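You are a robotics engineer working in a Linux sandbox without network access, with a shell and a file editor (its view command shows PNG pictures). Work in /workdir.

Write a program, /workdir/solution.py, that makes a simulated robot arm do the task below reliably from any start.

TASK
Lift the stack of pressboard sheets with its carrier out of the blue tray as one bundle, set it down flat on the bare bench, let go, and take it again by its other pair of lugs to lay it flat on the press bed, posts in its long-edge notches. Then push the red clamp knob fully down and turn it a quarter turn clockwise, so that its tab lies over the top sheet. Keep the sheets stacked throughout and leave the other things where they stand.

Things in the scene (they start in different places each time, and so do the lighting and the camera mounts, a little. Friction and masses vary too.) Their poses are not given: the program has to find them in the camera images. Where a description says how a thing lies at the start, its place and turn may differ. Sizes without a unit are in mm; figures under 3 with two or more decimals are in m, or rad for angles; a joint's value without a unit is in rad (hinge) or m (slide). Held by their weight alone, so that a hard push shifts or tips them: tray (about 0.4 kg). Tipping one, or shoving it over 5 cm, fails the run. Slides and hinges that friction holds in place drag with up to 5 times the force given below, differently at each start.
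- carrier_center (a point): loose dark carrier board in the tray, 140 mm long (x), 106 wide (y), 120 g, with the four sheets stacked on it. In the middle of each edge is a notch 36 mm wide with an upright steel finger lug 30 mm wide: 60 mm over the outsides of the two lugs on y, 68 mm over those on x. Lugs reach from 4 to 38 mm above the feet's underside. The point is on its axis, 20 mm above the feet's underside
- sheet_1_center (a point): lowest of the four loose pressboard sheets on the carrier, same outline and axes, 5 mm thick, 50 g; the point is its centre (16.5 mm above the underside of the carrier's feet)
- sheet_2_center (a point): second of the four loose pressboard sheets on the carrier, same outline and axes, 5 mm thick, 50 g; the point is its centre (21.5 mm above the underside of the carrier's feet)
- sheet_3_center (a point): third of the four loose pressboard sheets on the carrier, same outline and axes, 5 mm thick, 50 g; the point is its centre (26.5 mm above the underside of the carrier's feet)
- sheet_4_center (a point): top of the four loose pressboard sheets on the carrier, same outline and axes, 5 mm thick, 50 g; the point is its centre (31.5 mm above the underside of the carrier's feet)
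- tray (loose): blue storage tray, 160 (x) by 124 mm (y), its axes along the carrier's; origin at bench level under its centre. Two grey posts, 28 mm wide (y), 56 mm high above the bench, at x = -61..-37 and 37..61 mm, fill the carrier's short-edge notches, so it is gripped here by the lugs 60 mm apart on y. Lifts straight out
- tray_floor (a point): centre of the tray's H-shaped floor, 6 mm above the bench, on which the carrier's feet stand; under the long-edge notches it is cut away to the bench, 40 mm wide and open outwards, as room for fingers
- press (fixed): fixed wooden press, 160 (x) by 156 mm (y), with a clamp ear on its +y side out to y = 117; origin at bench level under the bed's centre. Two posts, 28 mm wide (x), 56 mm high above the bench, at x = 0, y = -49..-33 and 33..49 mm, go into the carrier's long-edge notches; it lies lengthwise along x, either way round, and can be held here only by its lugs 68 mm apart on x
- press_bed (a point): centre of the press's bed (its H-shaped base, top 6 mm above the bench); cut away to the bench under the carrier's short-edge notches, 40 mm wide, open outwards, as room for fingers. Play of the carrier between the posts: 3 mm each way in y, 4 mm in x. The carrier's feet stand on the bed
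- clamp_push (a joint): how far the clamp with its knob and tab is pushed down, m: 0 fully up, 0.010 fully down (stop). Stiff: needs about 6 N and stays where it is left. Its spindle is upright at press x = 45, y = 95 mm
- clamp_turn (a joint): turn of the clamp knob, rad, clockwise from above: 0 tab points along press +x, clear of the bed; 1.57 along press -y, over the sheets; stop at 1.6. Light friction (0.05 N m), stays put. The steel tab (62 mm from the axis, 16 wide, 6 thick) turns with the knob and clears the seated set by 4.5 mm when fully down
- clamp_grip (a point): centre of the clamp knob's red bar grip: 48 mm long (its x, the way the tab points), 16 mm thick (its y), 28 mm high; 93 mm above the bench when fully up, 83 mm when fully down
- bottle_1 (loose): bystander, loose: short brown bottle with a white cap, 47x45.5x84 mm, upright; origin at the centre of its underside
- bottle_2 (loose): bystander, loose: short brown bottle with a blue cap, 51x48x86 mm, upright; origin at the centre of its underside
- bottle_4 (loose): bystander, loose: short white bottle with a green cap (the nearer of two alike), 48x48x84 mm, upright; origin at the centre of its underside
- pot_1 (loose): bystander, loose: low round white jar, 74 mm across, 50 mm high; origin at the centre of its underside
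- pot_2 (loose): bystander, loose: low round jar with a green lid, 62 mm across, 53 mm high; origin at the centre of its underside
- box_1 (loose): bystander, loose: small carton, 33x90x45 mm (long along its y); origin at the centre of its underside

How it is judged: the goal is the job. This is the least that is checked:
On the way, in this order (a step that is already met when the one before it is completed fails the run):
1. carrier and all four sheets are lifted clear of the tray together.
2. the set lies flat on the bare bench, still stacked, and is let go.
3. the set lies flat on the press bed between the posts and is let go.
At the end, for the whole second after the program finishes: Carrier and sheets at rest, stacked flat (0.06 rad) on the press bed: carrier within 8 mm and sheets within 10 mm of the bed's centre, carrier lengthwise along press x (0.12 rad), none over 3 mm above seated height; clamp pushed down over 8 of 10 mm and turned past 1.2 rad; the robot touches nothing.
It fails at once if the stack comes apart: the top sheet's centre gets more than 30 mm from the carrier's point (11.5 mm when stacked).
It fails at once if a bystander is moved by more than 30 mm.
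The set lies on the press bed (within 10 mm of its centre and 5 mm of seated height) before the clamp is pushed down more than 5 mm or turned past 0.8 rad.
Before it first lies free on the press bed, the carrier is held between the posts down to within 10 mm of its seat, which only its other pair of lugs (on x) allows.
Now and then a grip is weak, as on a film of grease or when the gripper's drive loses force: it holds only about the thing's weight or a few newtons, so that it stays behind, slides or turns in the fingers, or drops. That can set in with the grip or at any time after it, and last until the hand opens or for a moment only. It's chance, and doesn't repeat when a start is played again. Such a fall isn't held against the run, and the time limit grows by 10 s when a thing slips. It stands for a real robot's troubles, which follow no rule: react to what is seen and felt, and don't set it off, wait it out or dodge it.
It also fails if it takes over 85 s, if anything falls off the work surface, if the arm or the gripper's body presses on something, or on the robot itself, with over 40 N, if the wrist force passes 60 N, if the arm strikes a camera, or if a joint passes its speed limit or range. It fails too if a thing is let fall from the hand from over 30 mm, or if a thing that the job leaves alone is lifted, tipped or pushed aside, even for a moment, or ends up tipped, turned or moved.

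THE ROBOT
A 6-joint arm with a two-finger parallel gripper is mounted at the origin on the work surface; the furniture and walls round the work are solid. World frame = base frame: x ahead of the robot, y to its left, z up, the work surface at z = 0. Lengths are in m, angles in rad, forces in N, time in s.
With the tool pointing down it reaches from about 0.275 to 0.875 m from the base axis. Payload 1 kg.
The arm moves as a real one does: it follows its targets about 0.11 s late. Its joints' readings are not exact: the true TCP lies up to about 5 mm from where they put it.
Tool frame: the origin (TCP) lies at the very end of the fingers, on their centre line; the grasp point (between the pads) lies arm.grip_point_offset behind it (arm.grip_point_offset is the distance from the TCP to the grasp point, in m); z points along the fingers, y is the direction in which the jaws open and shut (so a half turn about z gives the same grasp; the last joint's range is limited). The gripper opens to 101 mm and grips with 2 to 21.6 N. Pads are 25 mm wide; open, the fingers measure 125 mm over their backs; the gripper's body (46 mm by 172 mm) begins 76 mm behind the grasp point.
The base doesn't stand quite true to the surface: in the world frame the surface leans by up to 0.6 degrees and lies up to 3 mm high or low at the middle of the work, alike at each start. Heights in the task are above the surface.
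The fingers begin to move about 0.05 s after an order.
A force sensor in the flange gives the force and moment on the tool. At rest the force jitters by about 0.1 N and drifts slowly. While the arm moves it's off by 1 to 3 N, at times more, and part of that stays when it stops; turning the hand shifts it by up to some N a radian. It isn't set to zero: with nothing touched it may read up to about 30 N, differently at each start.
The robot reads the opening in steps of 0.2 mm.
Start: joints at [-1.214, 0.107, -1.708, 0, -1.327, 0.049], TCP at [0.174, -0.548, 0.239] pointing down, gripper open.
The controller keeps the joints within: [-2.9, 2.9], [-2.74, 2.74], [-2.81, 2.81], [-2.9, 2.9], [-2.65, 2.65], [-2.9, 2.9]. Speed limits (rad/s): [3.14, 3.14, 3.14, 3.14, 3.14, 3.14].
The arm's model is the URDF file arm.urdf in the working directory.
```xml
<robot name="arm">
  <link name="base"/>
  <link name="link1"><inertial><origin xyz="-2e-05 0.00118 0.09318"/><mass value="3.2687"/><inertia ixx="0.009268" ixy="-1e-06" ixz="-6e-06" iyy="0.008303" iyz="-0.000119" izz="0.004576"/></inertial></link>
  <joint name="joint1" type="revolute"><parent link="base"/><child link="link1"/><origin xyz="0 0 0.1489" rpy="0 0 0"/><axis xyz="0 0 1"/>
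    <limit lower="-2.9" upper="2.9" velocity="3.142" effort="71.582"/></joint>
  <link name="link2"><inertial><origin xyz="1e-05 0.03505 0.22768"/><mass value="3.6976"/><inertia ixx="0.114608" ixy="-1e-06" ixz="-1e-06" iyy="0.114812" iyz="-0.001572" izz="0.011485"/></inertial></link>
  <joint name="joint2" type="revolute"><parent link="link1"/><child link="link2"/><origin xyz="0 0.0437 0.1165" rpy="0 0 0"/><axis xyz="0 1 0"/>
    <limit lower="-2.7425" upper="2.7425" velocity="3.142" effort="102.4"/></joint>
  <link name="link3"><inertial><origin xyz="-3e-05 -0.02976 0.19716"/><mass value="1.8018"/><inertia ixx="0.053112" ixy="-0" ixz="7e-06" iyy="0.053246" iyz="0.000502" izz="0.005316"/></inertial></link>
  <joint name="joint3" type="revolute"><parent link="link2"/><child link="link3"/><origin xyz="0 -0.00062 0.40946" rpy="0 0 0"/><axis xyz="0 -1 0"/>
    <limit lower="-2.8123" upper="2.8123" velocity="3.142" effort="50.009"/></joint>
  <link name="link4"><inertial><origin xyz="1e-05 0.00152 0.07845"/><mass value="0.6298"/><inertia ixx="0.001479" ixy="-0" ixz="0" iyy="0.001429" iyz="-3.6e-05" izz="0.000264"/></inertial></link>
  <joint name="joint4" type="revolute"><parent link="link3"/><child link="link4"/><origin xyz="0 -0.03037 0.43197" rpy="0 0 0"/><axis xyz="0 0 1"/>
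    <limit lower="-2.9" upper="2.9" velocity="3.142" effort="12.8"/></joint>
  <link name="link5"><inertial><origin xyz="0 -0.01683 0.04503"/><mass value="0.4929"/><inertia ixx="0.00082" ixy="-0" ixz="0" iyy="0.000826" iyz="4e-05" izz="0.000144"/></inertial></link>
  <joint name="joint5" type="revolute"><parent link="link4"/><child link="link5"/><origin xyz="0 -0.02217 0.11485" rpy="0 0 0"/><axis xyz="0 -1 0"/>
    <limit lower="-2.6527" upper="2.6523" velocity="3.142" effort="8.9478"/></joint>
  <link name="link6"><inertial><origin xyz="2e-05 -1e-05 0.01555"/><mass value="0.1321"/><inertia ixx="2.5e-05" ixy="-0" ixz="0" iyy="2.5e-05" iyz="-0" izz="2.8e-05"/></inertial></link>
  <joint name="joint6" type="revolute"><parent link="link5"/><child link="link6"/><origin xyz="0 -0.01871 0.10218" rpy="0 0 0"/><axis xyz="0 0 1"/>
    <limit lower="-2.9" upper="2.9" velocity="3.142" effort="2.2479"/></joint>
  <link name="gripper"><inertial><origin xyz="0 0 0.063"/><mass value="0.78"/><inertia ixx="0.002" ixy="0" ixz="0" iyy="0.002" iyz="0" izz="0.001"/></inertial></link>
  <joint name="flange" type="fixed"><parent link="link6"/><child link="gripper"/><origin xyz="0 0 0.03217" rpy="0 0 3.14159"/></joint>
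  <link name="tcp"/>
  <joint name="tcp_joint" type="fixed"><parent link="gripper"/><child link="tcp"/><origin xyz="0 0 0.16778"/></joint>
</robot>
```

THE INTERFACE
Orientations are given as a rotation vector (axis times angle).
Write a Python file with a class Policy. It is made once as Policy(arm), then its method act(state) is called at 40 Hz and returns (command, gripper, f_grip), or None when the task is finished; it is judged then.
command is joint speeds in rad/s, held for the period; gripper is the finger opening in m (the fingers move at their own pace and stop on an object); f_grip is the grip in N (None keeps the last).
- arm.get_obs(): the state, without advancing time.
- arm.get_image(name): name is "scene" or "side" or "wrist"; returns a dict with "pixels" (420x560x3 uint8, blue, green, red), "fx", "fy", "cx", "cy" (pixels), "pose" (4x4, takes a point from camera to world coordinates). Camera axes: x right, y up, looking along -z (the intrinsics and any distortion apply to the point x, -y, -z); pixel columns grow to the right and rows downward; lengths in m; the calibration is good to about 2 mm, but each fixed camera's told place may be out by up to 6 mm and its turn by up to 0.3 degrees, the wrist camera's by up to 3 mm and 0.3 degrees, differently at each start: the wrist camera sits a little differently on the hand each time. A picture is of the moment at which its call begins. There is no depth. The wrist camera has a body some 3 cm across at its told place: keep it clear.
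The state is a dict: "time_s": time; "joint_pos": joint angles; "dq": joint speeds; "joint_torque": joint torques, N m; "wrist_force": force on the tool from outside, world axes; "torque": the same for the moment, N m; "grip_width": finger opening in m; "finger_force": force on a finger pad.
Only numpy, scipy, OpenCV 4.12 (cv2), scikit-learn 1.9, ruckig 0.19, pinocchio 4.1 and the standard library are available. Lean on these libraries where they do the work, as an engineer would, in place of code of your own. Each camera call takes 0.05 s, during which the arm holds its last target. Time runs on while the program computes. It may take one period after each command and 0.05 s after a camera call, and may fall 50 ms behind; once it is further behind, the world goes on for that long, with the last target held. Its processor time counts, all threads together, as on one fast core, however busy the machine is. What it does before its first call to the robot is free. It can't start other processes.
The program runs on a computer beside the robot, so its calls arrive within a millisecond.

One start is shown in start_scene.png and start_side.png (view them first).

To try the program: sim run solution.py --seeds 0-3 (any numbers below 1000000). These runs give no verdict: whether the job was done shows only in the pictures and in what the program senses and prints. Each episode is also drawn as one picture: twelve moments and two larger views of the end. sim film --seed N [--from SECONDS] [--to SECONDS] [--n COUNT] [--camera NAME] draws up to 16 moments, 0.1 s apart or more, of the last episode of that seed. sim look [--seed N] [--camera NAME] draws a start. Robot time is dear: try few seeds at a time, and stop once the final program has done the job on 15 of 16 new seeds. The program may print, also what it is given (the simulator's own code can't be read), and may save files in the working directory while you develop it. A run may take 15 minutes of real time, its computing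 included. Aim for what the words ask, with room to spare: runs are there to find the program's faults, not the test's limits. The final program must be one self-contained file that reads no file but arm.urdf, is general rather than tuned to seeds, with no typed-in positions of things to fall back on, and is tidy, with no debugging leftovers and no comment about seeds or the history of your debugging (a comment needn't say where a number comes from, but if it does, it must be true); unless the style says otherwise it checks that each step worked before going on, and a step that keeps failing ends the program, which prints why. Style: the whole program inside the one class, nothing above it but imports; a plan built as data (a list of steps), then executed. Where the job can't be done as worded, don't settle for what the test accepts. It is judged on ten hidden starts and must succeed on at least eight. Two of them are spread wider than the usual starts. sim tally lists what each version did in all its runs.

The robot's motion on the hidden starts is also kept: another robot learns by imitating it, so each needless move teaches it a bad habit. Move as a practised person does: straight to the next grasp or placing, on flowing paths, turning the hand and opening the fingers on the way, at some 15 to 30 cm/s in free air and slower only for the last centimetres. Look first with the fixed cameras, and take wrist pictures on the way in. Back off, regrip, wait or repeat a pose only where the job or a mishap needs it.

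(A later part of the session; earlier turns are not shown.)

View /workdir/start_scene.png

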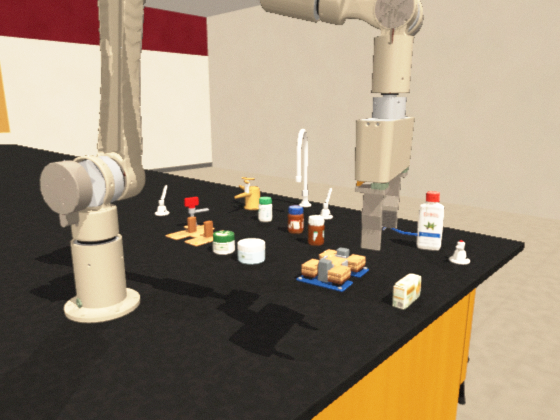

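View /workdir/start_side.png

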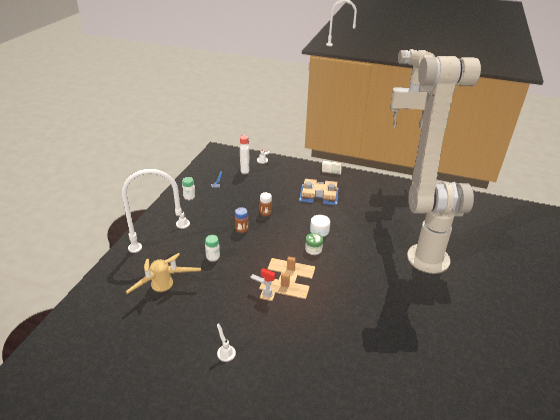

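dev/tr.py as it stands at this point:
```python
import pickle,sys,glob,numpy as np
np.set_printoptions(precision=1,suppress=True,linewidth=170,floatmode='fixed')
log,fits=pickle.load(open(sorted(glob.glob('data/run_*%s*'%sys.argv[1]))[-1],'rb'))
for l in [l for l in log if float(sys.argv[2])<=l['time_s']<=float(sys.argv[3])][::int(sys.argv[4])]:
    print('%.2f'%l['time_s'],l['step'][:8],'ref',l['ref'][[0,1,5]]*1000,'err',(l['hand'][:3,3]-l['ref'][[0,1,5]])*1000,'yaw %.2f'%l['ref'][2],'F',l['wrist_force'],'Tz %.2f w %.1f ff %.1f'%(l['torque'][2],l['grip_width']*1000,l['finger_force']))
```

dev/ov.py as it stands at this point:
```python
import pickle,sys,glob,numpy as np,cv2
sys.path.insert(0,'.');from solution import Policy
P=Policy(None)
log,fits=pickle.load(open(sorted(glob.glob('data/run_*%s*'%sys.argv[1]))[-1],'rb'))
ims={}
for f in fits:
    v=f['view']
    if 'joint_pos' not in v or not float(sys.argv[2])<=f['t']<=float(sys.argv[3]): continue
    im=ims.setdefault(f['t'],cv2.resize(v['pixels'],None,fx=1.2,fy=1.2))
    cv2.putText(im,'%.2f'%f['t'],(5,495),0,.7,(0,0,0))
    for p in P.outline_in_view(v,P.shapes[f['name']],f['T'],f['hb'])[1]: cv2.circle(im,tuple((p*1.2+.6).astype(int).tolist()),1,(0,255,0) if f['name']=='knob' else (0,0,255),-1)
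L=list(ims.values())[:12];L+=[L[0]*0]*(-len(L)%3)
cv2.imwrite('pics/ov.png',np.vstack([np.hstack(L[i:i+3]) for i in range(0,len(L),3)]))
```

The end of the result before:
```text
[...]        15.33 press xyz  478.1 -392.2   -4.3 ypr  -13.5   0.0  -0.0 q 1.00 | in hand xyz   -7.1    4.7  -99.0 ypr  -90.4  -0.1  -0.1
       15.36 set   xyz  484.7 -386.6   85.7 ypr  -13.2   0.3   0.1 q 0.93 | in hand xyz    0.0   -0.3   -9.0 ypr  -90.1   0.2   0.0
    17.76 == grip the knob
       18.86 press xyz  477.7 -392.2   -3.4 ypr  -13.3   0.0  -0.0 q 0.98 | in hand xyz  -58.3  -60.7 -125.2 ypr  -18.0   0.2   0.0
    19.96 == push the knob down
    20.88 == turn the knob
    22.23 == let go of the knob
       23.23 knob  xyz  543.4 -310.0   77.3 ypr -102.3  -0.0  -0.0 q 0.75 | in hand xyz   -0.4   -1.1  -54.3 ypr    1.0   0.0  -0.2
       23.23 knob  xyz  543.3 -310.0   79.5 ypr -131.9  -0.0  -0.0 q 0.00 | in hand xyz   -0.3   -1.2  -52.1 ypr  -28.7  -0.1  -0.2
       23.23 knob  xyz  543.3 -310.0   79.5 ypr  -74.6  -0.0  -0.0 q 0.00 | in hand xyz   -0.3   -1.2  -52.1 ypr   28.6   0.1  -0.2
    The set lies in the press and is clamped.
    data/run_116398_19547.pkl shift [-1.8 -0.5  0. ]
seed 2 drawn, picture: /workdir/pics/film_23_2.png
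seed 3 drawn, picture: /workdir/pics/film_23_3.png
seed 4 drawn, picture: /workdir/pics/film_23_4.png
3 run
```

View /workdir/pics/film_23_2.png

```bash
cd /workdir; python dev/tr.py 19548 4.6 7 4; echo; python dev/tr.py 19548 15.3 21.6 3;echo; python dev/tr.py 19541 16.6 17.7 2; echo; python dev/tr.py 19547 19.9 21.2 2; python dev/ov.py 19548 4.3 30
```

View /workdir/pics/ov.png

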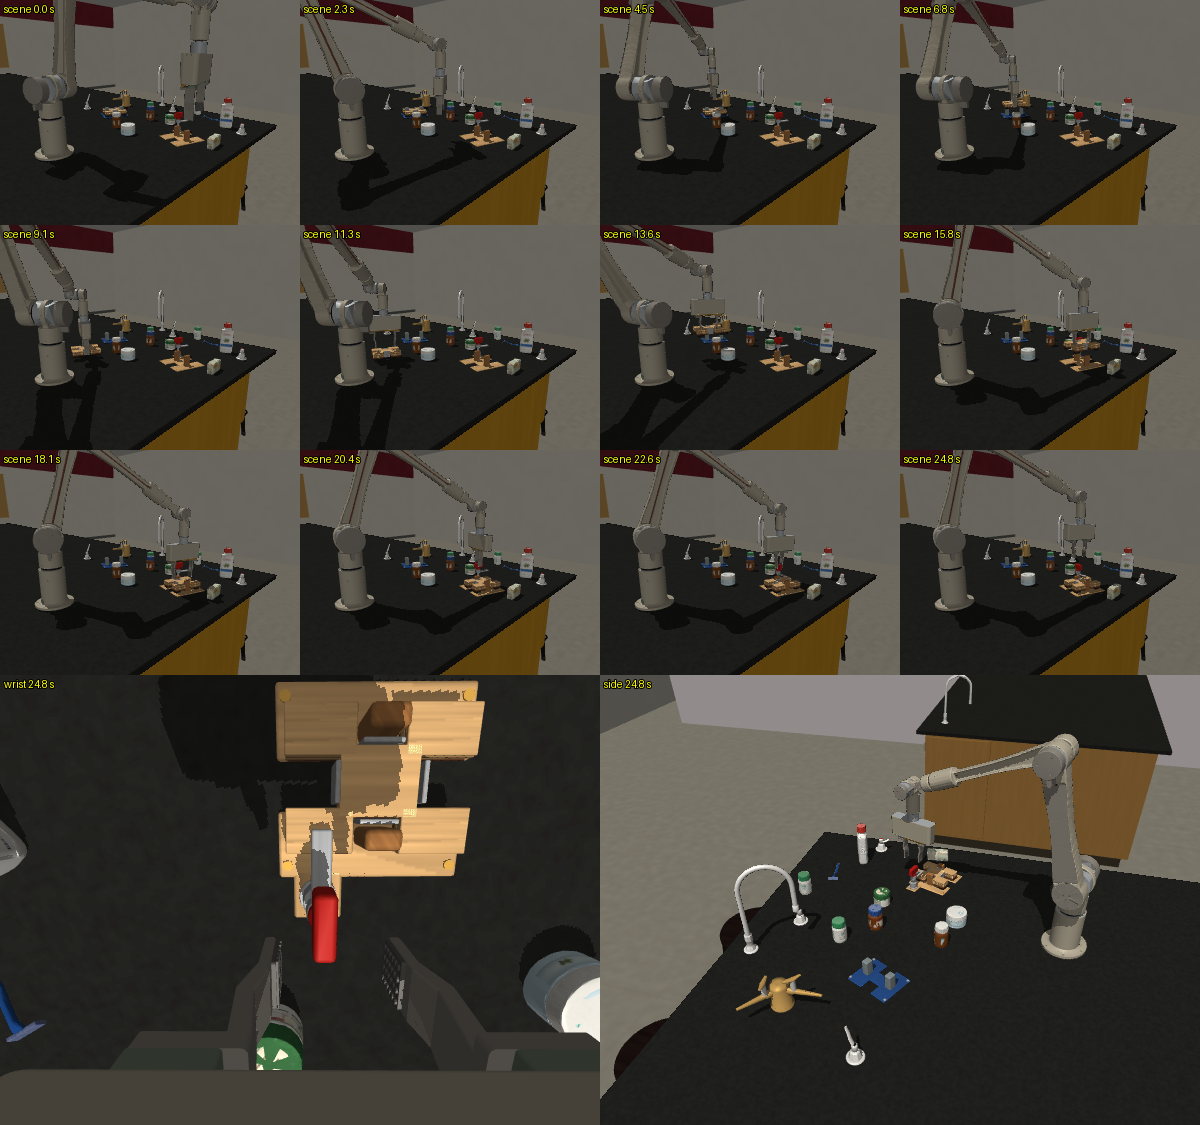

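```text
4.61 take the ref [551.6 324.6  83.3] err [ 1.3  3.3 16.1] yaw -0.45 F [ 0.9 -1.6 -8.8] Tz 0.00 w 77.9 ff 0.0
4.71 take the ref [551.2 324.4  75.1] err [-0.6 -0.6 10.5] yaw -0.45 F [ 0.1 -1.4 -8.7] Tz 0.00 w 77.9 ff 0.0
4.81 take the ref [551.0 323.8  71.7] err [-0.1  0.2  4.9] yaw -0.45 F [  0.6   0.7 -10.2] Tz 0.01 w 77.9 ff 0.0
4.91 take the ref [550.9 323.8  70.2] err [-0.4 -0.1  1.6] yaw -0.45 F [ -0.2  -0.6 -10.1] Tz -0.01 w 77.9 ff 0.0
5.01 take the ref [550.9 323.8  67.7] err [0.6 0.4 3.6] yaw -0.45 F [  0.1  -0.3 -10.0] Tz -0.00 w 77.9 ff 0.0
5.11 take the ref [550.9 323.8  61.8] err [1.3 0.9 8.4] yaw -0.45 F [ 0.3 -1.1 -9.4] Tz 0.01 w 77.9 ff 0.0
5.21 take the ref [550.9 323.8  53.9] err [ 1.3  0.9 11.1] yaw -0.45 F [-0.6 -0.9 -9.1] Tz -0.01 w 77.9 ff 0.0
5.31 take the ref [550.9 323.8  45.9] err [ 0.2  0.2 10.2] yaw -0.45 F [ -0.2   0.2 -10.4] Tz 0.01 w 77.9 ff 0.0
5.41 take the ref [550.9 323.8  37.9] err [-0.3 -0.2  9.4] yaw -0.45 F [-0.8  0.8 -8.9] Tz 0.01 w 77.9 ff 0.0
5.51 take the ref [550.9 323.8  29.9] err [ 0.0 -0.0  9.7] yaw -0.45 F [-1.5 -0.4 -9.4] Tz -0.00 w 77.9 ff 0.0
5.61 take the ref [550.9 323.8  22.2] err [0.2 0.1 9.5] yaw -0.45 F [-0.1  0.0 -9.0] Tz 0.02 w 77.9 ff 0.0
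5.71 take the ref [550.9 323.8  17.2] err [ 0.0 -0.0  6.6] yaw -0.45 F [ 0.9 -1.1 -8.9] Tz -0.01 w 77.9 ff 0.0
5.81 take the ref [550.9 323.8  15.9] err [-0.5 -0.4  1.5] yaw -0.45 F [ -0.2  -0.3 -10.0] Tz 0.00 w 77.9 ff 0.0
5.91 take the ref [550.9 323.8  15.9] err [-0.5 -0.4 -0.7] yaw -0.45 F [-0.1 -0.1 -9.3] Tz 0.00 w 74.8 ff 0.0
6.01 take the ref [550.9 323.8  15.9] err [0.3 0.1 0.0] yaw -0.45 F [-0.2 -0.0 -9.0] Tz -0.00 w 62.6 ff 0.0
6.11 take the ref [550.9 323.8  16.0] err [ 0.6  0.4 -0.0] yaw -0.45 F [ 0.5  0.9 -9.5] Tz -0.01 w 59.9 ff 21.6
6.21 take the ref [550.9 323.8  17.6] err [ 0.6  0.4 -1.6] yaw -0.45 F [ 0.5  0.4 -8.9] Tz 0.02 w 59.9 ff 21.6
6.31 take the ref [550.9 323.8  23.6] err [ 0.3  0.3 -7.6] yaw -0.45 F [  1.5   0.5 -11.6] Tz 0.01 w 59.9 ff 21.6
6.41 take the ref [550.9 323.8  34.0] err [ -3.7  -2.2 -16.5] yaw -0.45 F [ -0.7  -0.1 -14.2] Tz 0.03 w 59.9 ff 21.6
6.51 take the ref [550.9 323.8  45.9] err [ -4.2  -2.5 -19.6] yaw -0.45 F [ -0.4  -0.9 -13.1] Tz -0.01 w 59.9 ff 21.6
6.66 set it d ref [550.9 323.8  64.0] err [ -0.6  -0.4 -15.0] yaw -0.45 F [ -1.3  -2.0 -13.1] Tz -0.01 w 59.9 ff 21.6
6.76 set it d ref [550.7 323.7  77.5] err [  0.5   0.2 -16.6] yaw -0.45 F [  1.9  -0.2 -13.4] Tz 0.02 w 59.9 ff 21.6
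6.86 set it d ref [547.8 322.2  92.1] err [  1.7   0.7 -19.4] yaw -0.45 F [  0.3   0.2 -12.9] Tz -0.01 w 59.9 ff 21.6
6.96 set it d ref [539.1 317.6 105.1] err [  9.6   4.6 -17.2] yaw -0.45 F [  0.6   0.1 -12.8] Tz 0.00 w 59.9 ff 21.6

15.31 lay it i ref [ 507.8 -259.4  100.9] err [ 0.1  0.1 12.9] yaw 1.26 F [ -3.7   1.6 -11.6] Tz -0.01 w 67.9 ff 21.6
15.38 lay it i ref [ 507.8 -259.4   93.5] err [-0.7  0.1 12.1] yaw 1.26 F [ -3.9   1.3 -11.8] Tz -0.00 w 67.9 ff 21.6
15.46 lay it i ref [ 507.8 -259.4   83.8] err [-0.2  0.3 14.4] yaw 1.26 F [ -4.1   1.4 -11.9] Tz -0.01 w 67.9 ff 21.6
15.58 lay it i ref [ 507.8 -259.5   81.2] err [-0.2  0.1  5.6] yaw 1.26 F [ -3.5   1.1 -13.2] Tz -0.01 w 67.9 ff 21.6
15.66 lay it i ref [ 507.4 -260.5   80.6] err [-0.6  1.7  1.9] yaw 1.25 F [ -3.6   1.7 -13.0] Tz -0.02 w 67.9 ff 21.6
15.73 lay it i ref [ 506.7 -263.0   80.6] err [0.8 3.5 0.0] yaw 1.25 F [ -3.5   0.7 -12.5] Tz -0.02 w 67.9 ff 21.6
15.81 lay it i ref [ 505.9 -265.5   80.6] err [1.6 4.9 0.2] yaw 1.25 F [ -3.4   2.4 -12.7] Tz 0.01 w 67.9 ff 21.6
15.88 lay it i ref [ 505.5 -266.8   80.4] err [1.2 3.2 0.5] yaw 1.25 F [ -3.1   1.8 -12.1] Tz 0.00 w 67.9 ff 21.6
15.96 lay it i ref [ 505.5 -267.0   78.9] err [0.0 0.9 1.6] yaw 1.25 F [ -3.0   1.1 -11.7] Tz -0.02 w 67.9 ff 21.6
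16.03 lay it i ref [ 505.5 -267.0   75.6] err [-0.0 -0.3  4.6] yaw 1.25 F [ -4.0   0.8 -11.5] Tz -0.02 w 67.9 ff 21.6
16.11 lay it i ref [ 505.5 -267.0   71.5] err [ 0.8 -0.7  7.3] yaw 1.25 F [ -4.6   1.3 -11.8] Tz -0.02 w 67.9 ff 21.6
16.18 lay it i ref [ 505.5 -267.0   67.4] err [ 1.5 -1.1  8.3] yaw 1.25 F [ -3.1   1.3 -12.1] Tz 0.01 w 67.9 ff 21.6
16.26 lay it i ref [ 505.5 -267.0   63.3] err [ 1.3 -1.0  8.0] yaw 1.25 F [ -3.8   1.0 -13.0] Tz 0.01 w 67.9 ff 21.6
16.33 lay it i ref [ 505.5 -267.0   59.1] err [ 0.4 -0.5  7.1] yaw 1.25 F [ -3.3   1.6 -12.1] Tz -0.02 w 67.9 ff 21.6
16.41 lay it i ref [ 505.5 -267.0   55.0] err [-0.1 -0.3  6.5] yaw 1.25 F [ -3.3   0.9 -12.6] Tz 0.00 w 67.9 ff 21.6
16.48 lay it i ref [ 505.5 -267.0   50.9] err [-0.0 -0.3  6.4] yaw 1.25 F [ -3.4   0.2 -11.9] Tz -0.01 w 67.9 ff 21.6
16.56 lay it i ref [ 505.5 -267.0   46.8] err [ 0.1 -0.4  6.5] yaw 1.25 F [ -3.8   0.9 -12.0] Tz -0.01 w 67.9 ff 21.6
16.63 lay it i ref [ 505.5 -267.0   42.6] err [ 0.1 -0.4  6.6] yaw 1.25 F [ -4.1   1.2 -12.3] Tz -0.02 w 67.9 ff 21.6
16.71 lay it i ref [ 505.5 -267.0   38.5] err [ 0.0 -0.4  6.5] yaw 1.25 F [ -4.1   0.8 -12.8] Tz -0.00 w 67.9 ff 21.6
16.78 lay it i ref [ 505.5 -267.0   34.4] err [-0.0 -0.4  6.4] yaw 1.25 F [ -4.4   0.3 -12.8] Tz -0.01 w 67.9 ff 21.6
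16.86 lay it i ref [ 505.5 -267.0   30.3] err [-0.0 -0.3  6.3] yaw 1.25 F [ -3.9   0.4 -12.2] Tz -0.01 w 67.9 ff 21.6
16.93 lay it i ref [ 505.5 -267.0   26.4] err [-0.1 -0.3  6.0] yaw 1.25 F [ -4.1   0.4 -11.7] Tz -0.01 w 67.9 ff 21.6
17.01 lay it i ref [ 505.5 -267.0   23.6] err [-0.1 -0.3  4.7] yaw 1.25 F [ -2.7   1.3 -13.0] Tz -0.00 w 67.9 ff 21.6
17.08 lay it i ref [ 505.5 -267.0   21.6] err [-0.3 -0.1  2.8] yaw 1.25 F [ -3.5   2.3 -12.4] Tz -0.00 w 67.9 ff 21.6
17.16 lay it i ref [ 505.5 -267.0   19.3] err [-0.7  0.0  2.3] yaw 1.25 F [ -4.6   1.1 -12.4] Tz -0.00 w 67.9 ff 21.6
17.23 lay it i ref [ 505.5 -267.0   16.7] err [-0.2 -0.2  3.2] yaw 1.25 F [ -3.5   1.7 -12.8] Tz -0.00 w 67.9 ff 21.6
17.31 lay it i ref [ 505.5 -267.0   14.1] err [ 0.5 -0.6  4.1] yaw 1.25 F [ -3.6   1.3 -12.1] Tz 0.00 w 67.9 ff 21.6
17.38 lay it i ref [ 505.5 -267.0   11.5] err [ 0.5 -0.5  4.2] yaw 1.25 F [ -3.9   1.6 -12.3] Tz -0.01 w 67.9 ff 21.6
17.46 lay it i ref [ 505.5 -267.0   14.7] err [ 0.7 -0.5 -0.0] yaw 1.25 F [-3.8  1.7 -9.1] Tz -0.01 w 67.9 ff 21.6
17.53 lay it i ref [ 505.5 -267.0   14.7] err [ 1.3 -0.8 -0.4] yaw 1.25 F [-3.4  1.3 -9.7] Tz -0.01 w 73.7 ff 0.0
17.61 lay it i ref [ 505.5 -267.0   15.2] err [ 1.2 -0.7 -0.3] yaw 1.25 F [-3.6  0.9 -8.7] Tz -0.02 w 82.4 ff 0.0
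17.68 lay it i ref [ 505.5 -267.0   17.4] err [ 1.4 -0.7 -2.3] yaw 1.25 F [-3.5  1.0 -9.9] Tz 0.00 w 85.2 ff 0.0
17.76 lay it i ref [ 505.5 -267.0   22.5] err [ 0.1 -0.1 -7.3] yaw 1.25 F [-3.6  1.0 -9.9] Tz -0.01 w 85.7 ff 0.0
17.83 lay it i ref [ 505.5 -267.0   31.4] err [ -1.1   0.6 -14.1] yaw 1.25 F [ -3.1   1.3 -10.2] Tz -0.01 w 85.9 ff 0.0
17.91 lay it i ref [ 505.5 -267.0   43.6] err [ -1.9   0.9 -20.4] yaw 1.25 F [-3.9  0.2 -9.6] Tz -0.01 w 85.9 ff 0.0
17.98 lay it i ref [ 505.5 -267.0   57.8] err [ -2.4   1.2 -24.9] yaw 1.25 F [-4.1  2.1 -9.8] Tz -0.02 w 85.9 ff 0.0
18.06 grip the ref [ 505.5 -267.0   72.8] err [ -1.6   0.8 -26.3] yaw 1.25 F [-3.5  0.7 -9.2] Tz -0.02 w 85.9 ff 0.0
18.13 grip the ref [ 505.7 -266.7   87.7] err [ -0.8   0.1 -25.7] yaw 1.25 F [-3.1  1.7 -9.4] Tz -0.02 w 85.9 ff 0.0
18.21 grip the ref [ 507.4 -265.0  101.5] err [ -2.2  -1.7 -24.3] yaw 1.22 F [ -2.7   0.2 -10.0] Tz 0.00 w 80.1 ff 0.0
18.28 grip the ref [ 511.5 -260.8  113.1] err [ -5.8  -5.3 -21.1] yaw 1.16 F [-3.5  1.3 -9.3] Tz -0.00 w 70.4 ff 0.0
18.36 grip the ref [ 517.0 -255.2  121.1] err [ -8.6  -8.7 -15.6] yaw 1.06 F [-3.9  0.4 -8.7] Tz 0.00 w 59.9 ff 0.0
18.43 grip the ref [ 522.7 -249.4  125.5] err [ -9.2 -10.0  -8.9] yaw 0.93 F [-2.9  1.8 -7.8] Tz -0.00 w 53.7 ff 0.0
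18.51 grip the ref [ 528.4 -243.6  127.1] err [ -9.1 -10.2  -3.4] yaw 0.80 F [ -2.0   2.4 -10.4] Tz -0.01 w 52.4 ff 0.0
18.58 grip the ref [ 534.1 -237.8  127.4] err [ -9.4 -10.1  -0.1] yaw 0.66 F [-3.1  2.2 -9.5] Tz -0.05 w 52.2 ff 0.0
18.66 grip the ref [ 539.8 -232.0  127.4] err [-9.6 -9.9  1.1] yaw 0.53 F [-2.2  0.6 -8.6] Tz -0.01 w 51.9 ff 0.0
18.73 grip the ref [ 545.4 -226.2  127.4] err [-10.0  -9.7   1.0] yaw 0.39 F [-1.3  2.4 -9.8] Tz -0.03 w 51.9 ff 0.0
18.81 grip the ref [ 551.1 -220.3  127.4] err [-10.3  -9.6   0.6] yaw 0.26 F [-1.2  1.2 -9.0] Tz -0.03 w 51.9 ff 0.0
18.88 grip the ref [ 556.8 -214.5  127.4] err [-10.4  -9.6   0.5] yaw 0.12 F [ -1.2   0.8 -11.1] Tz -0.03 w 51.9 ff 0.0
18.96 grip the ref [ 562.5 -208.7  127.4] err [-10.3  -9.6   0.5] yaw -0.01 F [-0.9  2.4 -9.5] Tz -0.04 w 51.9 ff 0.0
19.03 grip the ref [ 568.2 -202.9  127.4] err [-10.4  -9.6   0.4] yaw -0.14 F [ -1.8   1.0 -10.6] Tz -0.04 w 51.9 ff 0.0
19.11 grip the ref [ 576.5 -194.4  127.4] err [-13.1 -12.2   0.3] yaw -0.28 F [ 0.8 -0.5 -8.7] Tz -0.02 w 51.9 ff 0.0
19.23 grip the ref [ 578.8 -192.0  127.2] err [-5.8 -4.9  0.4] yaw -0.32 F [ 0.4 -0.4 -9.7] Tz -0.02 w 51.9 ff 0.0
19.31 grip the ref [ 578.8 -191.2  125.7] err [-2.3 -2.3  1.8] yaw -0.32 F [ 0.3 -0.6 -9.4] Tz -0.02 w 51.9 ff 0.0
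19.38 grip the ref [ 577.9 -190.9  122.0] err [ 0.5 -0.0  5.2] yaw -0.33 F [  0.6   0.1 -10.2] Tz -0.00 w 51.9 ff 0.0
19.46 grip the ref [ 577.4 -190.6  116.5] err [ 1.5 -0.4  9.3] yaw -0.33 F [ 0.6  0.2 -9.7] Tz -0.01 w 51.9 ff 0.0
19.53 grip the ref [ 577.4 -190.6  110.5] err [ 1.5 -0.4 11.7] yaw -0.33 F [-0.5 -0.4 -8.9] Tz -0.01 w 51.9 ff 0.0
19.61 grip the ref [ 577.4 -190.6  104.5] err [ 0.7  0.0 10.9] yaw -0.33 F [-0.1 -0.8 -9.2] Tz -0.02 w 51.9 ff 0.0
19.68 grip the ref [ 577.4 -190.6   98.5] err [-0.5  0.1  9.2] yaw -0.33 F [-0.3 -1.2 -9.5] Tz -0.01 w 51.9 ff 0.0
19.76 grip the ref [ 577.4 -190.6   93.4] err [-0.6  0.4  7.8] yaw -0.33 F [ 0.2 -0.3 -8.8] Tz 0.00 w 51.9 ff 0.0
19.83 grip the ref [ 577.4 -190.6   90.4] err [-0.5  0.1  5.3] yaw -0.33 F [-0.3 -0.7 -9.5] Tz 0.01 w 51.9 ff 0.0
19.91 grip the ref [ 577.4 -190.6   89.4] err [-0.8  0.3  1.4] yaw -0.33 F [ -0.6   0.2 -10.5] Tz -0.00 w 51.9 ff 0.0
19.98 grip the ref [ 577.4 -190.6   89.4] err [-1.2  0.4 -1.2] yaw -0.33 F [ -0.4   0.1 -10.2] Tz 0.01 w 51.9 ff 0.0
20.06 grip the ref [ 577.4 -190.6   89.4] err [-0.6  0.1 -1.3] yaw -0.33 F [-0.7 -0.2 -9.7] Tz -0.03 w 46.2 ff 0.0
20.13 grip the ref [ 577.4 -190.6   89.4] err [ 0.0  0.0 -0.7] yaw -0.33 F [-0.4  0.1 -9.5] Tz -0.00 w 36.4 ff 0.0
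20.21 grip the ref [ 577.4 -190.6   89.4] err [-0.4  0.1 -1.2] yaw -0.33 F [-0.5  0.3 -9.8] Tz -0.00 w 26.0 ff 0.0
20.28 grip the ref [ 577.4 -190.6   89.4] err [-0.6 -0.0 -1.4] yaw -0.33 F [ -0.7  -1.9 -12.0] Tz -0.11 w 16.0 ff 21.9
20.36 push the ref [ 577.4 -190.6   89.3] err [-0.6 -0.0 -1.4] yaw -0.33 F [ -0.6  -0.7 -10.6] Tz -0.04 w 16.0 ff 21.4
20.43 push the ref [ 577.4 -190.6   88.4] err [-0.6 -0.1 -0.5] yaw -0.33 F [ -0.2  -0.6 -10.2] Tz -0.03 w 16.0 ff 21.4
20.51 push the ref [ 577.4 -190.6   86.2] err [-0.6 -0.0  1.8] yaw -0.33 F [ -0.4  -0.5 -10.3] Tz -0.05 w 16.0 ff 21.4
20.58 push the ref [ 577.4 -190.6   83.5] err [-0.5 -0.1  4.4] yaw -0.33 F [-1.1 -0.1 -7.8] Tz -0.04 w 16.0 ff 21.4
20.66 push the ref [ 577.4 -190.6   80.9] err [-0.3 -0.1  7.0] yaw -0.33 F [-2.9  0.7 -3.1] Tz -0.07 w 16.0 ff 21.4
20.73 push the ref [ 577.4 -190.6   78.3] err [-0.1 -0.2  9.6] yaw -0.33 F [-5.5  1.1  1.1] Tz -0.06 w 16.0 ff 21.5
20.81 push the ref [ 577.4 -190.6   75.7] err [-0.0 -0.2 10.9] yaw -0.33 F [-6.3  1.5  2.1] Tz -0.03 w 16.0 ff 21.5
20.88 push the ref [ 577.4 -190.6   73.0] err [-0.0 -0.2 10.4] yaw -0.33 F [-5.5  1.4  2.1] Tz -0.04 w 16.0 ff 21.5
20.96 push the ref [ 577.4 -190.6   70.4] err [-0.0 -0.2 10.4] yaw -0.33 F [-4.9  1.1  2.1] Tz -0.03 w 16.0 ff 21.5
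21.03 push the ref [ 577.4 -190.6   67.8] err [-0.0 -0.3 10.7] yaw -0.33 F [-5.5  3.7 11.2] Tz -0.06 w 16.0 ff 21.8
21.11 push the ref [ 577.4 -190.6   65.2] err [ 0.2 -0.3 13.4] yaw -0.33 F [-7.2  3.1  6.9] Tz -0.04 w 16.0 ff 21.6
21.18 turn the ref [ 577.4 -190.6   62.8] err [ 0.3 -0.3 15.7] yaw -0.33 F [-9.6  3.6 12.2] Tz -0.06 w 16.0 ff 21.6
21.26 turn the ref [ 577.4 -190.6   63.2] err [ 0.5 -0.4 15.2] yaw -0.34 F [-11.3   4.3  15.8] Tz -0.06 w 16.0 ff 21.6
21.33 turn the ref [ 577.4 -190.6   67.5] err [ 0.6 -0.4 10.9] yaw -0.39 F [-11.7   4.4  17.6] Tz 0.08 w 16.0 ff 21.6
21.41 turn the ref [ 577.4 -190.6   73.4] err [ 0.5 -0.4  5.1] yaw -0.48 F [-10.2   3.1  13.3] Tz 0.08 w 16.0 ff 21.6
21.48 turn the ref [ 577.4 -190.6   77.0] err [ 0.2 -0.3  1.5] yaw -0.60 F [-7.3  1.6  5.5] Tz 0.08 w 16.0 ff 21.6
21.56 turn the ref [ 577.4 -190.6   77.5] err [-0.0 -0.2  1.1] yaw -0.74 F [-4.0  0.1 -2.2] Tz 0.09 w 16.0 ff 21.6

16.62 push the ref [463.1 243.2  89.7] err [-0.4 -0.4 -0.8] yaw -0.25 F [ 0.8  0.5 -0.6] Tz -0.10 w 16.2 ff 21.0
16.67 push the ref [463.1 243.2  89.5] err [-0.4 -0.3 -0.6] yaw -0.25 F [ 0.6  0.3 -0.2] Tz -0.11 w 16.2 ff 21.0
16.72 push the ref [463.1 243.2  88.8] err [-0.4 -0.4  0.2] yaw -0.25 F [ 0.7  0.3 -0.5] Tz -0.12 w 16.4 ff 21.0
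16.77 push the ref [463.1 243.2  87.3] err [-0.4 -0.3  1.6] yaw -0.25 F [ 0.3  0.2 -0.4] Tz -0.13 w 16.4 ff 21.1
16.82 push the ref [463.1 243.2  85.6] err [-0.3 -0.3  3.3] yaw -0.25 F [-0.5 -0.1  0.5] Tz -0.11 w 16.4 ff 21.1
16.87 push the ref [463.1 243.2  83.9] err [-0.2 -0.3  5.0] yaw -0.25 F [-1.2 -0.2  2.8] Tz -0.12 w 16.4 ff 21.1
16.92 push the ref [463.1 243.2  82.1] err [-0.1 -0.2  6.8] yaw -0.25 F [-2.9 -0.3  7.1] Tz -0.10 w 16.4 ff 21.1
16.97 push the ref [463.1 243.2  80.4] err [ 0.2 -0.3  8.5] yaw -0.25 F [-3.2 -1.4 11.4] Tz -0.14 w 16.0 ff 21.4
17.02 push the ref [463.1 243.2  78.6] err [ 0.3 -0.2  9.8] yaw -0.25 F [-3.8 -1.6 12.3] Tz -0.12 w 16.0 ff 21.4
17.07 push the ref [463.1 243.2  76.9] err [ 0.3 -0.2 10.0] yaw -0.25 F [-3.9 -1.7 11.9] Tz -0.11 w 16.0 ff 21.4
17.12 push the ref [463.1 243.2  75.1] err [ 0.3 -0.2  9.6] yaw -0.25 F [-3.0 -1.9 11.8] Tz -0.13 w 16.0 ff 21.4
17.17 push the ref [463.1 243.2  73.4] err [ 0.3 -0.2  9.6] yaw -0.25 F [-3.0 -1.4 10.4] Tz -0.09 w 16.0 ff 21.4
17.22 push the ref [463.1 243.2  71.6] err [ 0.3 -0.2  9.7] yaw -0.25 F [-3.2 -1.5 12.1] Tz -0.10 w 16.0 ff 21.4
17.27 push the ref [463.1 243.2  69.9] err [ 0.4 -0.3 10.0] yaw -0.25 F [-4.0 -2.6 18.6] Tz -0.13 w 16.0 ff 21.6
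17.32 push the ref [463.1 243.2  68.1] err [ 0.6 -0.2 11.8] yaw -0.25 F [-5.1 -2.6 17.0] Tz -0.12 w 16.0 ff 21.5
17.37 push the ref [463.1 243.2  66.4] err [ 0.6 -0.1 13.5] yaw -0.25 F [-7.5 -3.1 20.8] Tz -0.12 w 16.0 ff 21.5
17.42 turn the ref [463.1 243.2  64.9] err [ 0.8 -0.1 15.0] yaw -0.25 F [-8.7 -3.5 24.5] Tz -0.11 w 16.0 ff 21.5
17.47 turn the ref [463.1 243.2  64.7] err [ 0.9 -0.0 15.1] yaw -0.26 F [-9.9 -4.1 27.4] Tz -0.12 w 16.0 ff 21.6
17.52 turn the ref [463.1 243.2  66.3] err [ 1.0  0.0 13.4] yaw -0.27 F [-10.5  -4.4  29.8] Tz -0.10 w 16.0 ff 21.6
17.57 turn the ref [463.1 243.2  69.6] err [ 1.0 -0.0 10.2] yaw -0.31 F [-10.7  -4.3  30.1] Tz 0.00 w 16.0 ff 21.6
17.62 turn the ref [463.1 243.2  73.6] err [ 1.0 -0.0  6.2] yaw -0.37 F [-10.2  -4.0  28.6] Tz 0.16 w 16.0 ff 21.6
17.67 turn the ref [463.1 243.2  76.9] err [ 0.8 -0.1  2.9] yaw -0.44 F [-7.6 -4.7 23.0] Tz 0.16 w 16.0 ff 21.6

19.91 grip the ref [ 543.3 -310.0   86.5] err [-0.6  0.4 -1.6] yaw -0.23 F [-3.4 -2.4 -3.7] Tz -0.18 w 17.8 ff 19.9
19.96 push the ref [ 543.3 -310.0   86.5] err [-0.6  0.3 -1.6] yaw -0.23 F [-3.7 -2.0 -3.0] Tz -0.19 w 17.8 ff 19.9
20.01 push the ref [ 543.3 -310.0   86.3] err [-0.6  0.3 -1.4] yaw -0.23 F [-2.9 -2.6 -3.6] Tz -0.15 w 17.8 ff 19.9
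20.06 push the ref [ 543.3 -310.0   85.6] err [-0.6  0.3 -0.6] yaw -0.23 F [-3.2 -2.8 -3.9] Tz -0.14 w 17.8 ff 19.9
20.11 push the ref [ 543.3 -310.0   84.2] err [-0.6  0.3  0.8] yaw -0.23 F [-3.3 -2.4 -3.8] Tz -0.15 w 17.8 ff 19.9
20.16 push the ref [ 543.3 -310.0   82.4] err [-0.6  0.3  2.5] yaw -0.23 F [-3.6 -2.2 -2.3] Tz -0.15 w 17.8 ff 20.0
20.21 push the ref [ 543.3 -310.0   80.7] err [-0.5  0.3  4.2] yaw -0.23 F [-4.4 -1.8 -0.4] Tz -0.16 w 17.8 ff 20.0
20.26 push the ref [ 543.3 -310.0   78.9] err [-0.4  0.2  5.9] yaw -0.23 F [-5.3 -1.2  2.5] Tz -0.18 w 17.8 ff 20.1
20.31 push the ref [ 543.3 -310.0   77.2] err [-0.3  0.2  7.7] yaw -0.23 F [-6.2 -0.7  5.4] Tz -0.18 w 17.8 ff 20.1
20.36 push the ref [ 543.3 -310.0   75.4] err [-0.3  0.2  8.8] yaw -0.23 F [-7.4 -0.6  6.4] Tz -0.20 w 17.8 ff 20.2
20.41 push the ref [ 543.3 -310.0   73.7] err [-0.3  0.2  8.6] yaw -0.23 F [-6.1 -0.1  6.4] Tz -0.19 w 17.8 ff 20.1
20.46 push the ref [ 543.3 -310.0   71.9] err [-0.3  0.2  8.1] yaw -0.23 F [-6.5 -0.2  6.7] Tz -0.19 w 17.8 ff 20.1
20.51 push the ref [ 543.3 -310.0   70.2] err [-0.3  0.2  8.0] yaw -0.23 F [-6.9 -0.5  6.2] Tz -0.21 w 17.8 ff 20.1
20.56 push the ref [ 543.3 -310.0   68.4] err [-0.3  0.2  8.3] yaw -0.23 F [-6.4 -0.6  8.9] Tz -0.18 w 17.8 ff 20.1
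20.61 push the ref [ 543.3 -310.0   66.7] err [-0.2  0.1 10.0] yaw -0.23 F [-8.9 -0.0 10.2] Tz -0.18 w 17.8 ff 20.2
20.66 push the ref [ 543.3 -310.0   64.9] err [-0.0  0.1 11.7] yaw -0.23 F [-9.0  1.1 12.3] Tz -0.20 w 17.8 ff 20.2
20.71 push the ref [ 543.3 -310.0   63.2] err [ 0.0  0.0 13.4] yaw -0.23 F [-10.6   1.4  15.2] Tz -0.20 w 17.8 ff 20.2
20.76 push the ref [ 543.3 -310.0   61.4] err [ 0.4 -0.2 15.1] yaw -0.23 F [-11.1   1.9  17.2] Tz -0.23 w 17.3 ff 20.6
20.81 push the ref [ 543.3 -310.0   59.7] err [ 0.5 -0.3 16.8] yaw -0.23 F [-12.5   3.0  20.0] Tz -0.21 w 17.3 ff 20.6
20.86 push the ref [ 543.3 -310.0   57.9] err [ 0.6 -0.3 18.5] yaw -0.23 F [-12.8   3.8  22.8] Tz -0.21 w 17.3 ff 20.6
20.91 turn the ref [ 543.3 -310.0   56.4] err [ 0.8 -0.5 19.9] yaw -0.23 F [-14.7   4.0  24.9] Tz -0.26 w 17.1 ff 20.7
20.96 turn the ref [ 543.3 -310.0   56.3] err [ 1.1 -0.6 19.9] yaw -0.24 F [-15.5   5.2  27.3] Tz -0.21 w 16.4 ff 21.2
21.01 turn the ref [ 543.3 -310.0   57.9] err [ 1.2 -0.7 18.2] yaw -0.26 F [-16.4   5.7  28.3] Tz -0.22 w 16.2 ff 21.4
21.06 turn the ref [ 543.3 -310.0   61.2] err [ 1.3 -0.7 14.9] yaw -0.30 F [-16.6   5.5  29.2] Tz -0.20 w 16.2 ff 21.5
21.11 turn the ref [ 543.3 -310.0   65.1] err [ 1.3 -0.6 10.8] yaw -0.35 F [-15.9   5.2  27.8] Tz -0.10 w 16.0 ff 21.6
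21.16 turn the ref [ 543.3 -310.0   69.1] err [ 1.2 -0.5  6.9] yaw -0.42 F [-14.2   3.9  24.1] Tz 0.33 w 16.0 ff 21.6
```

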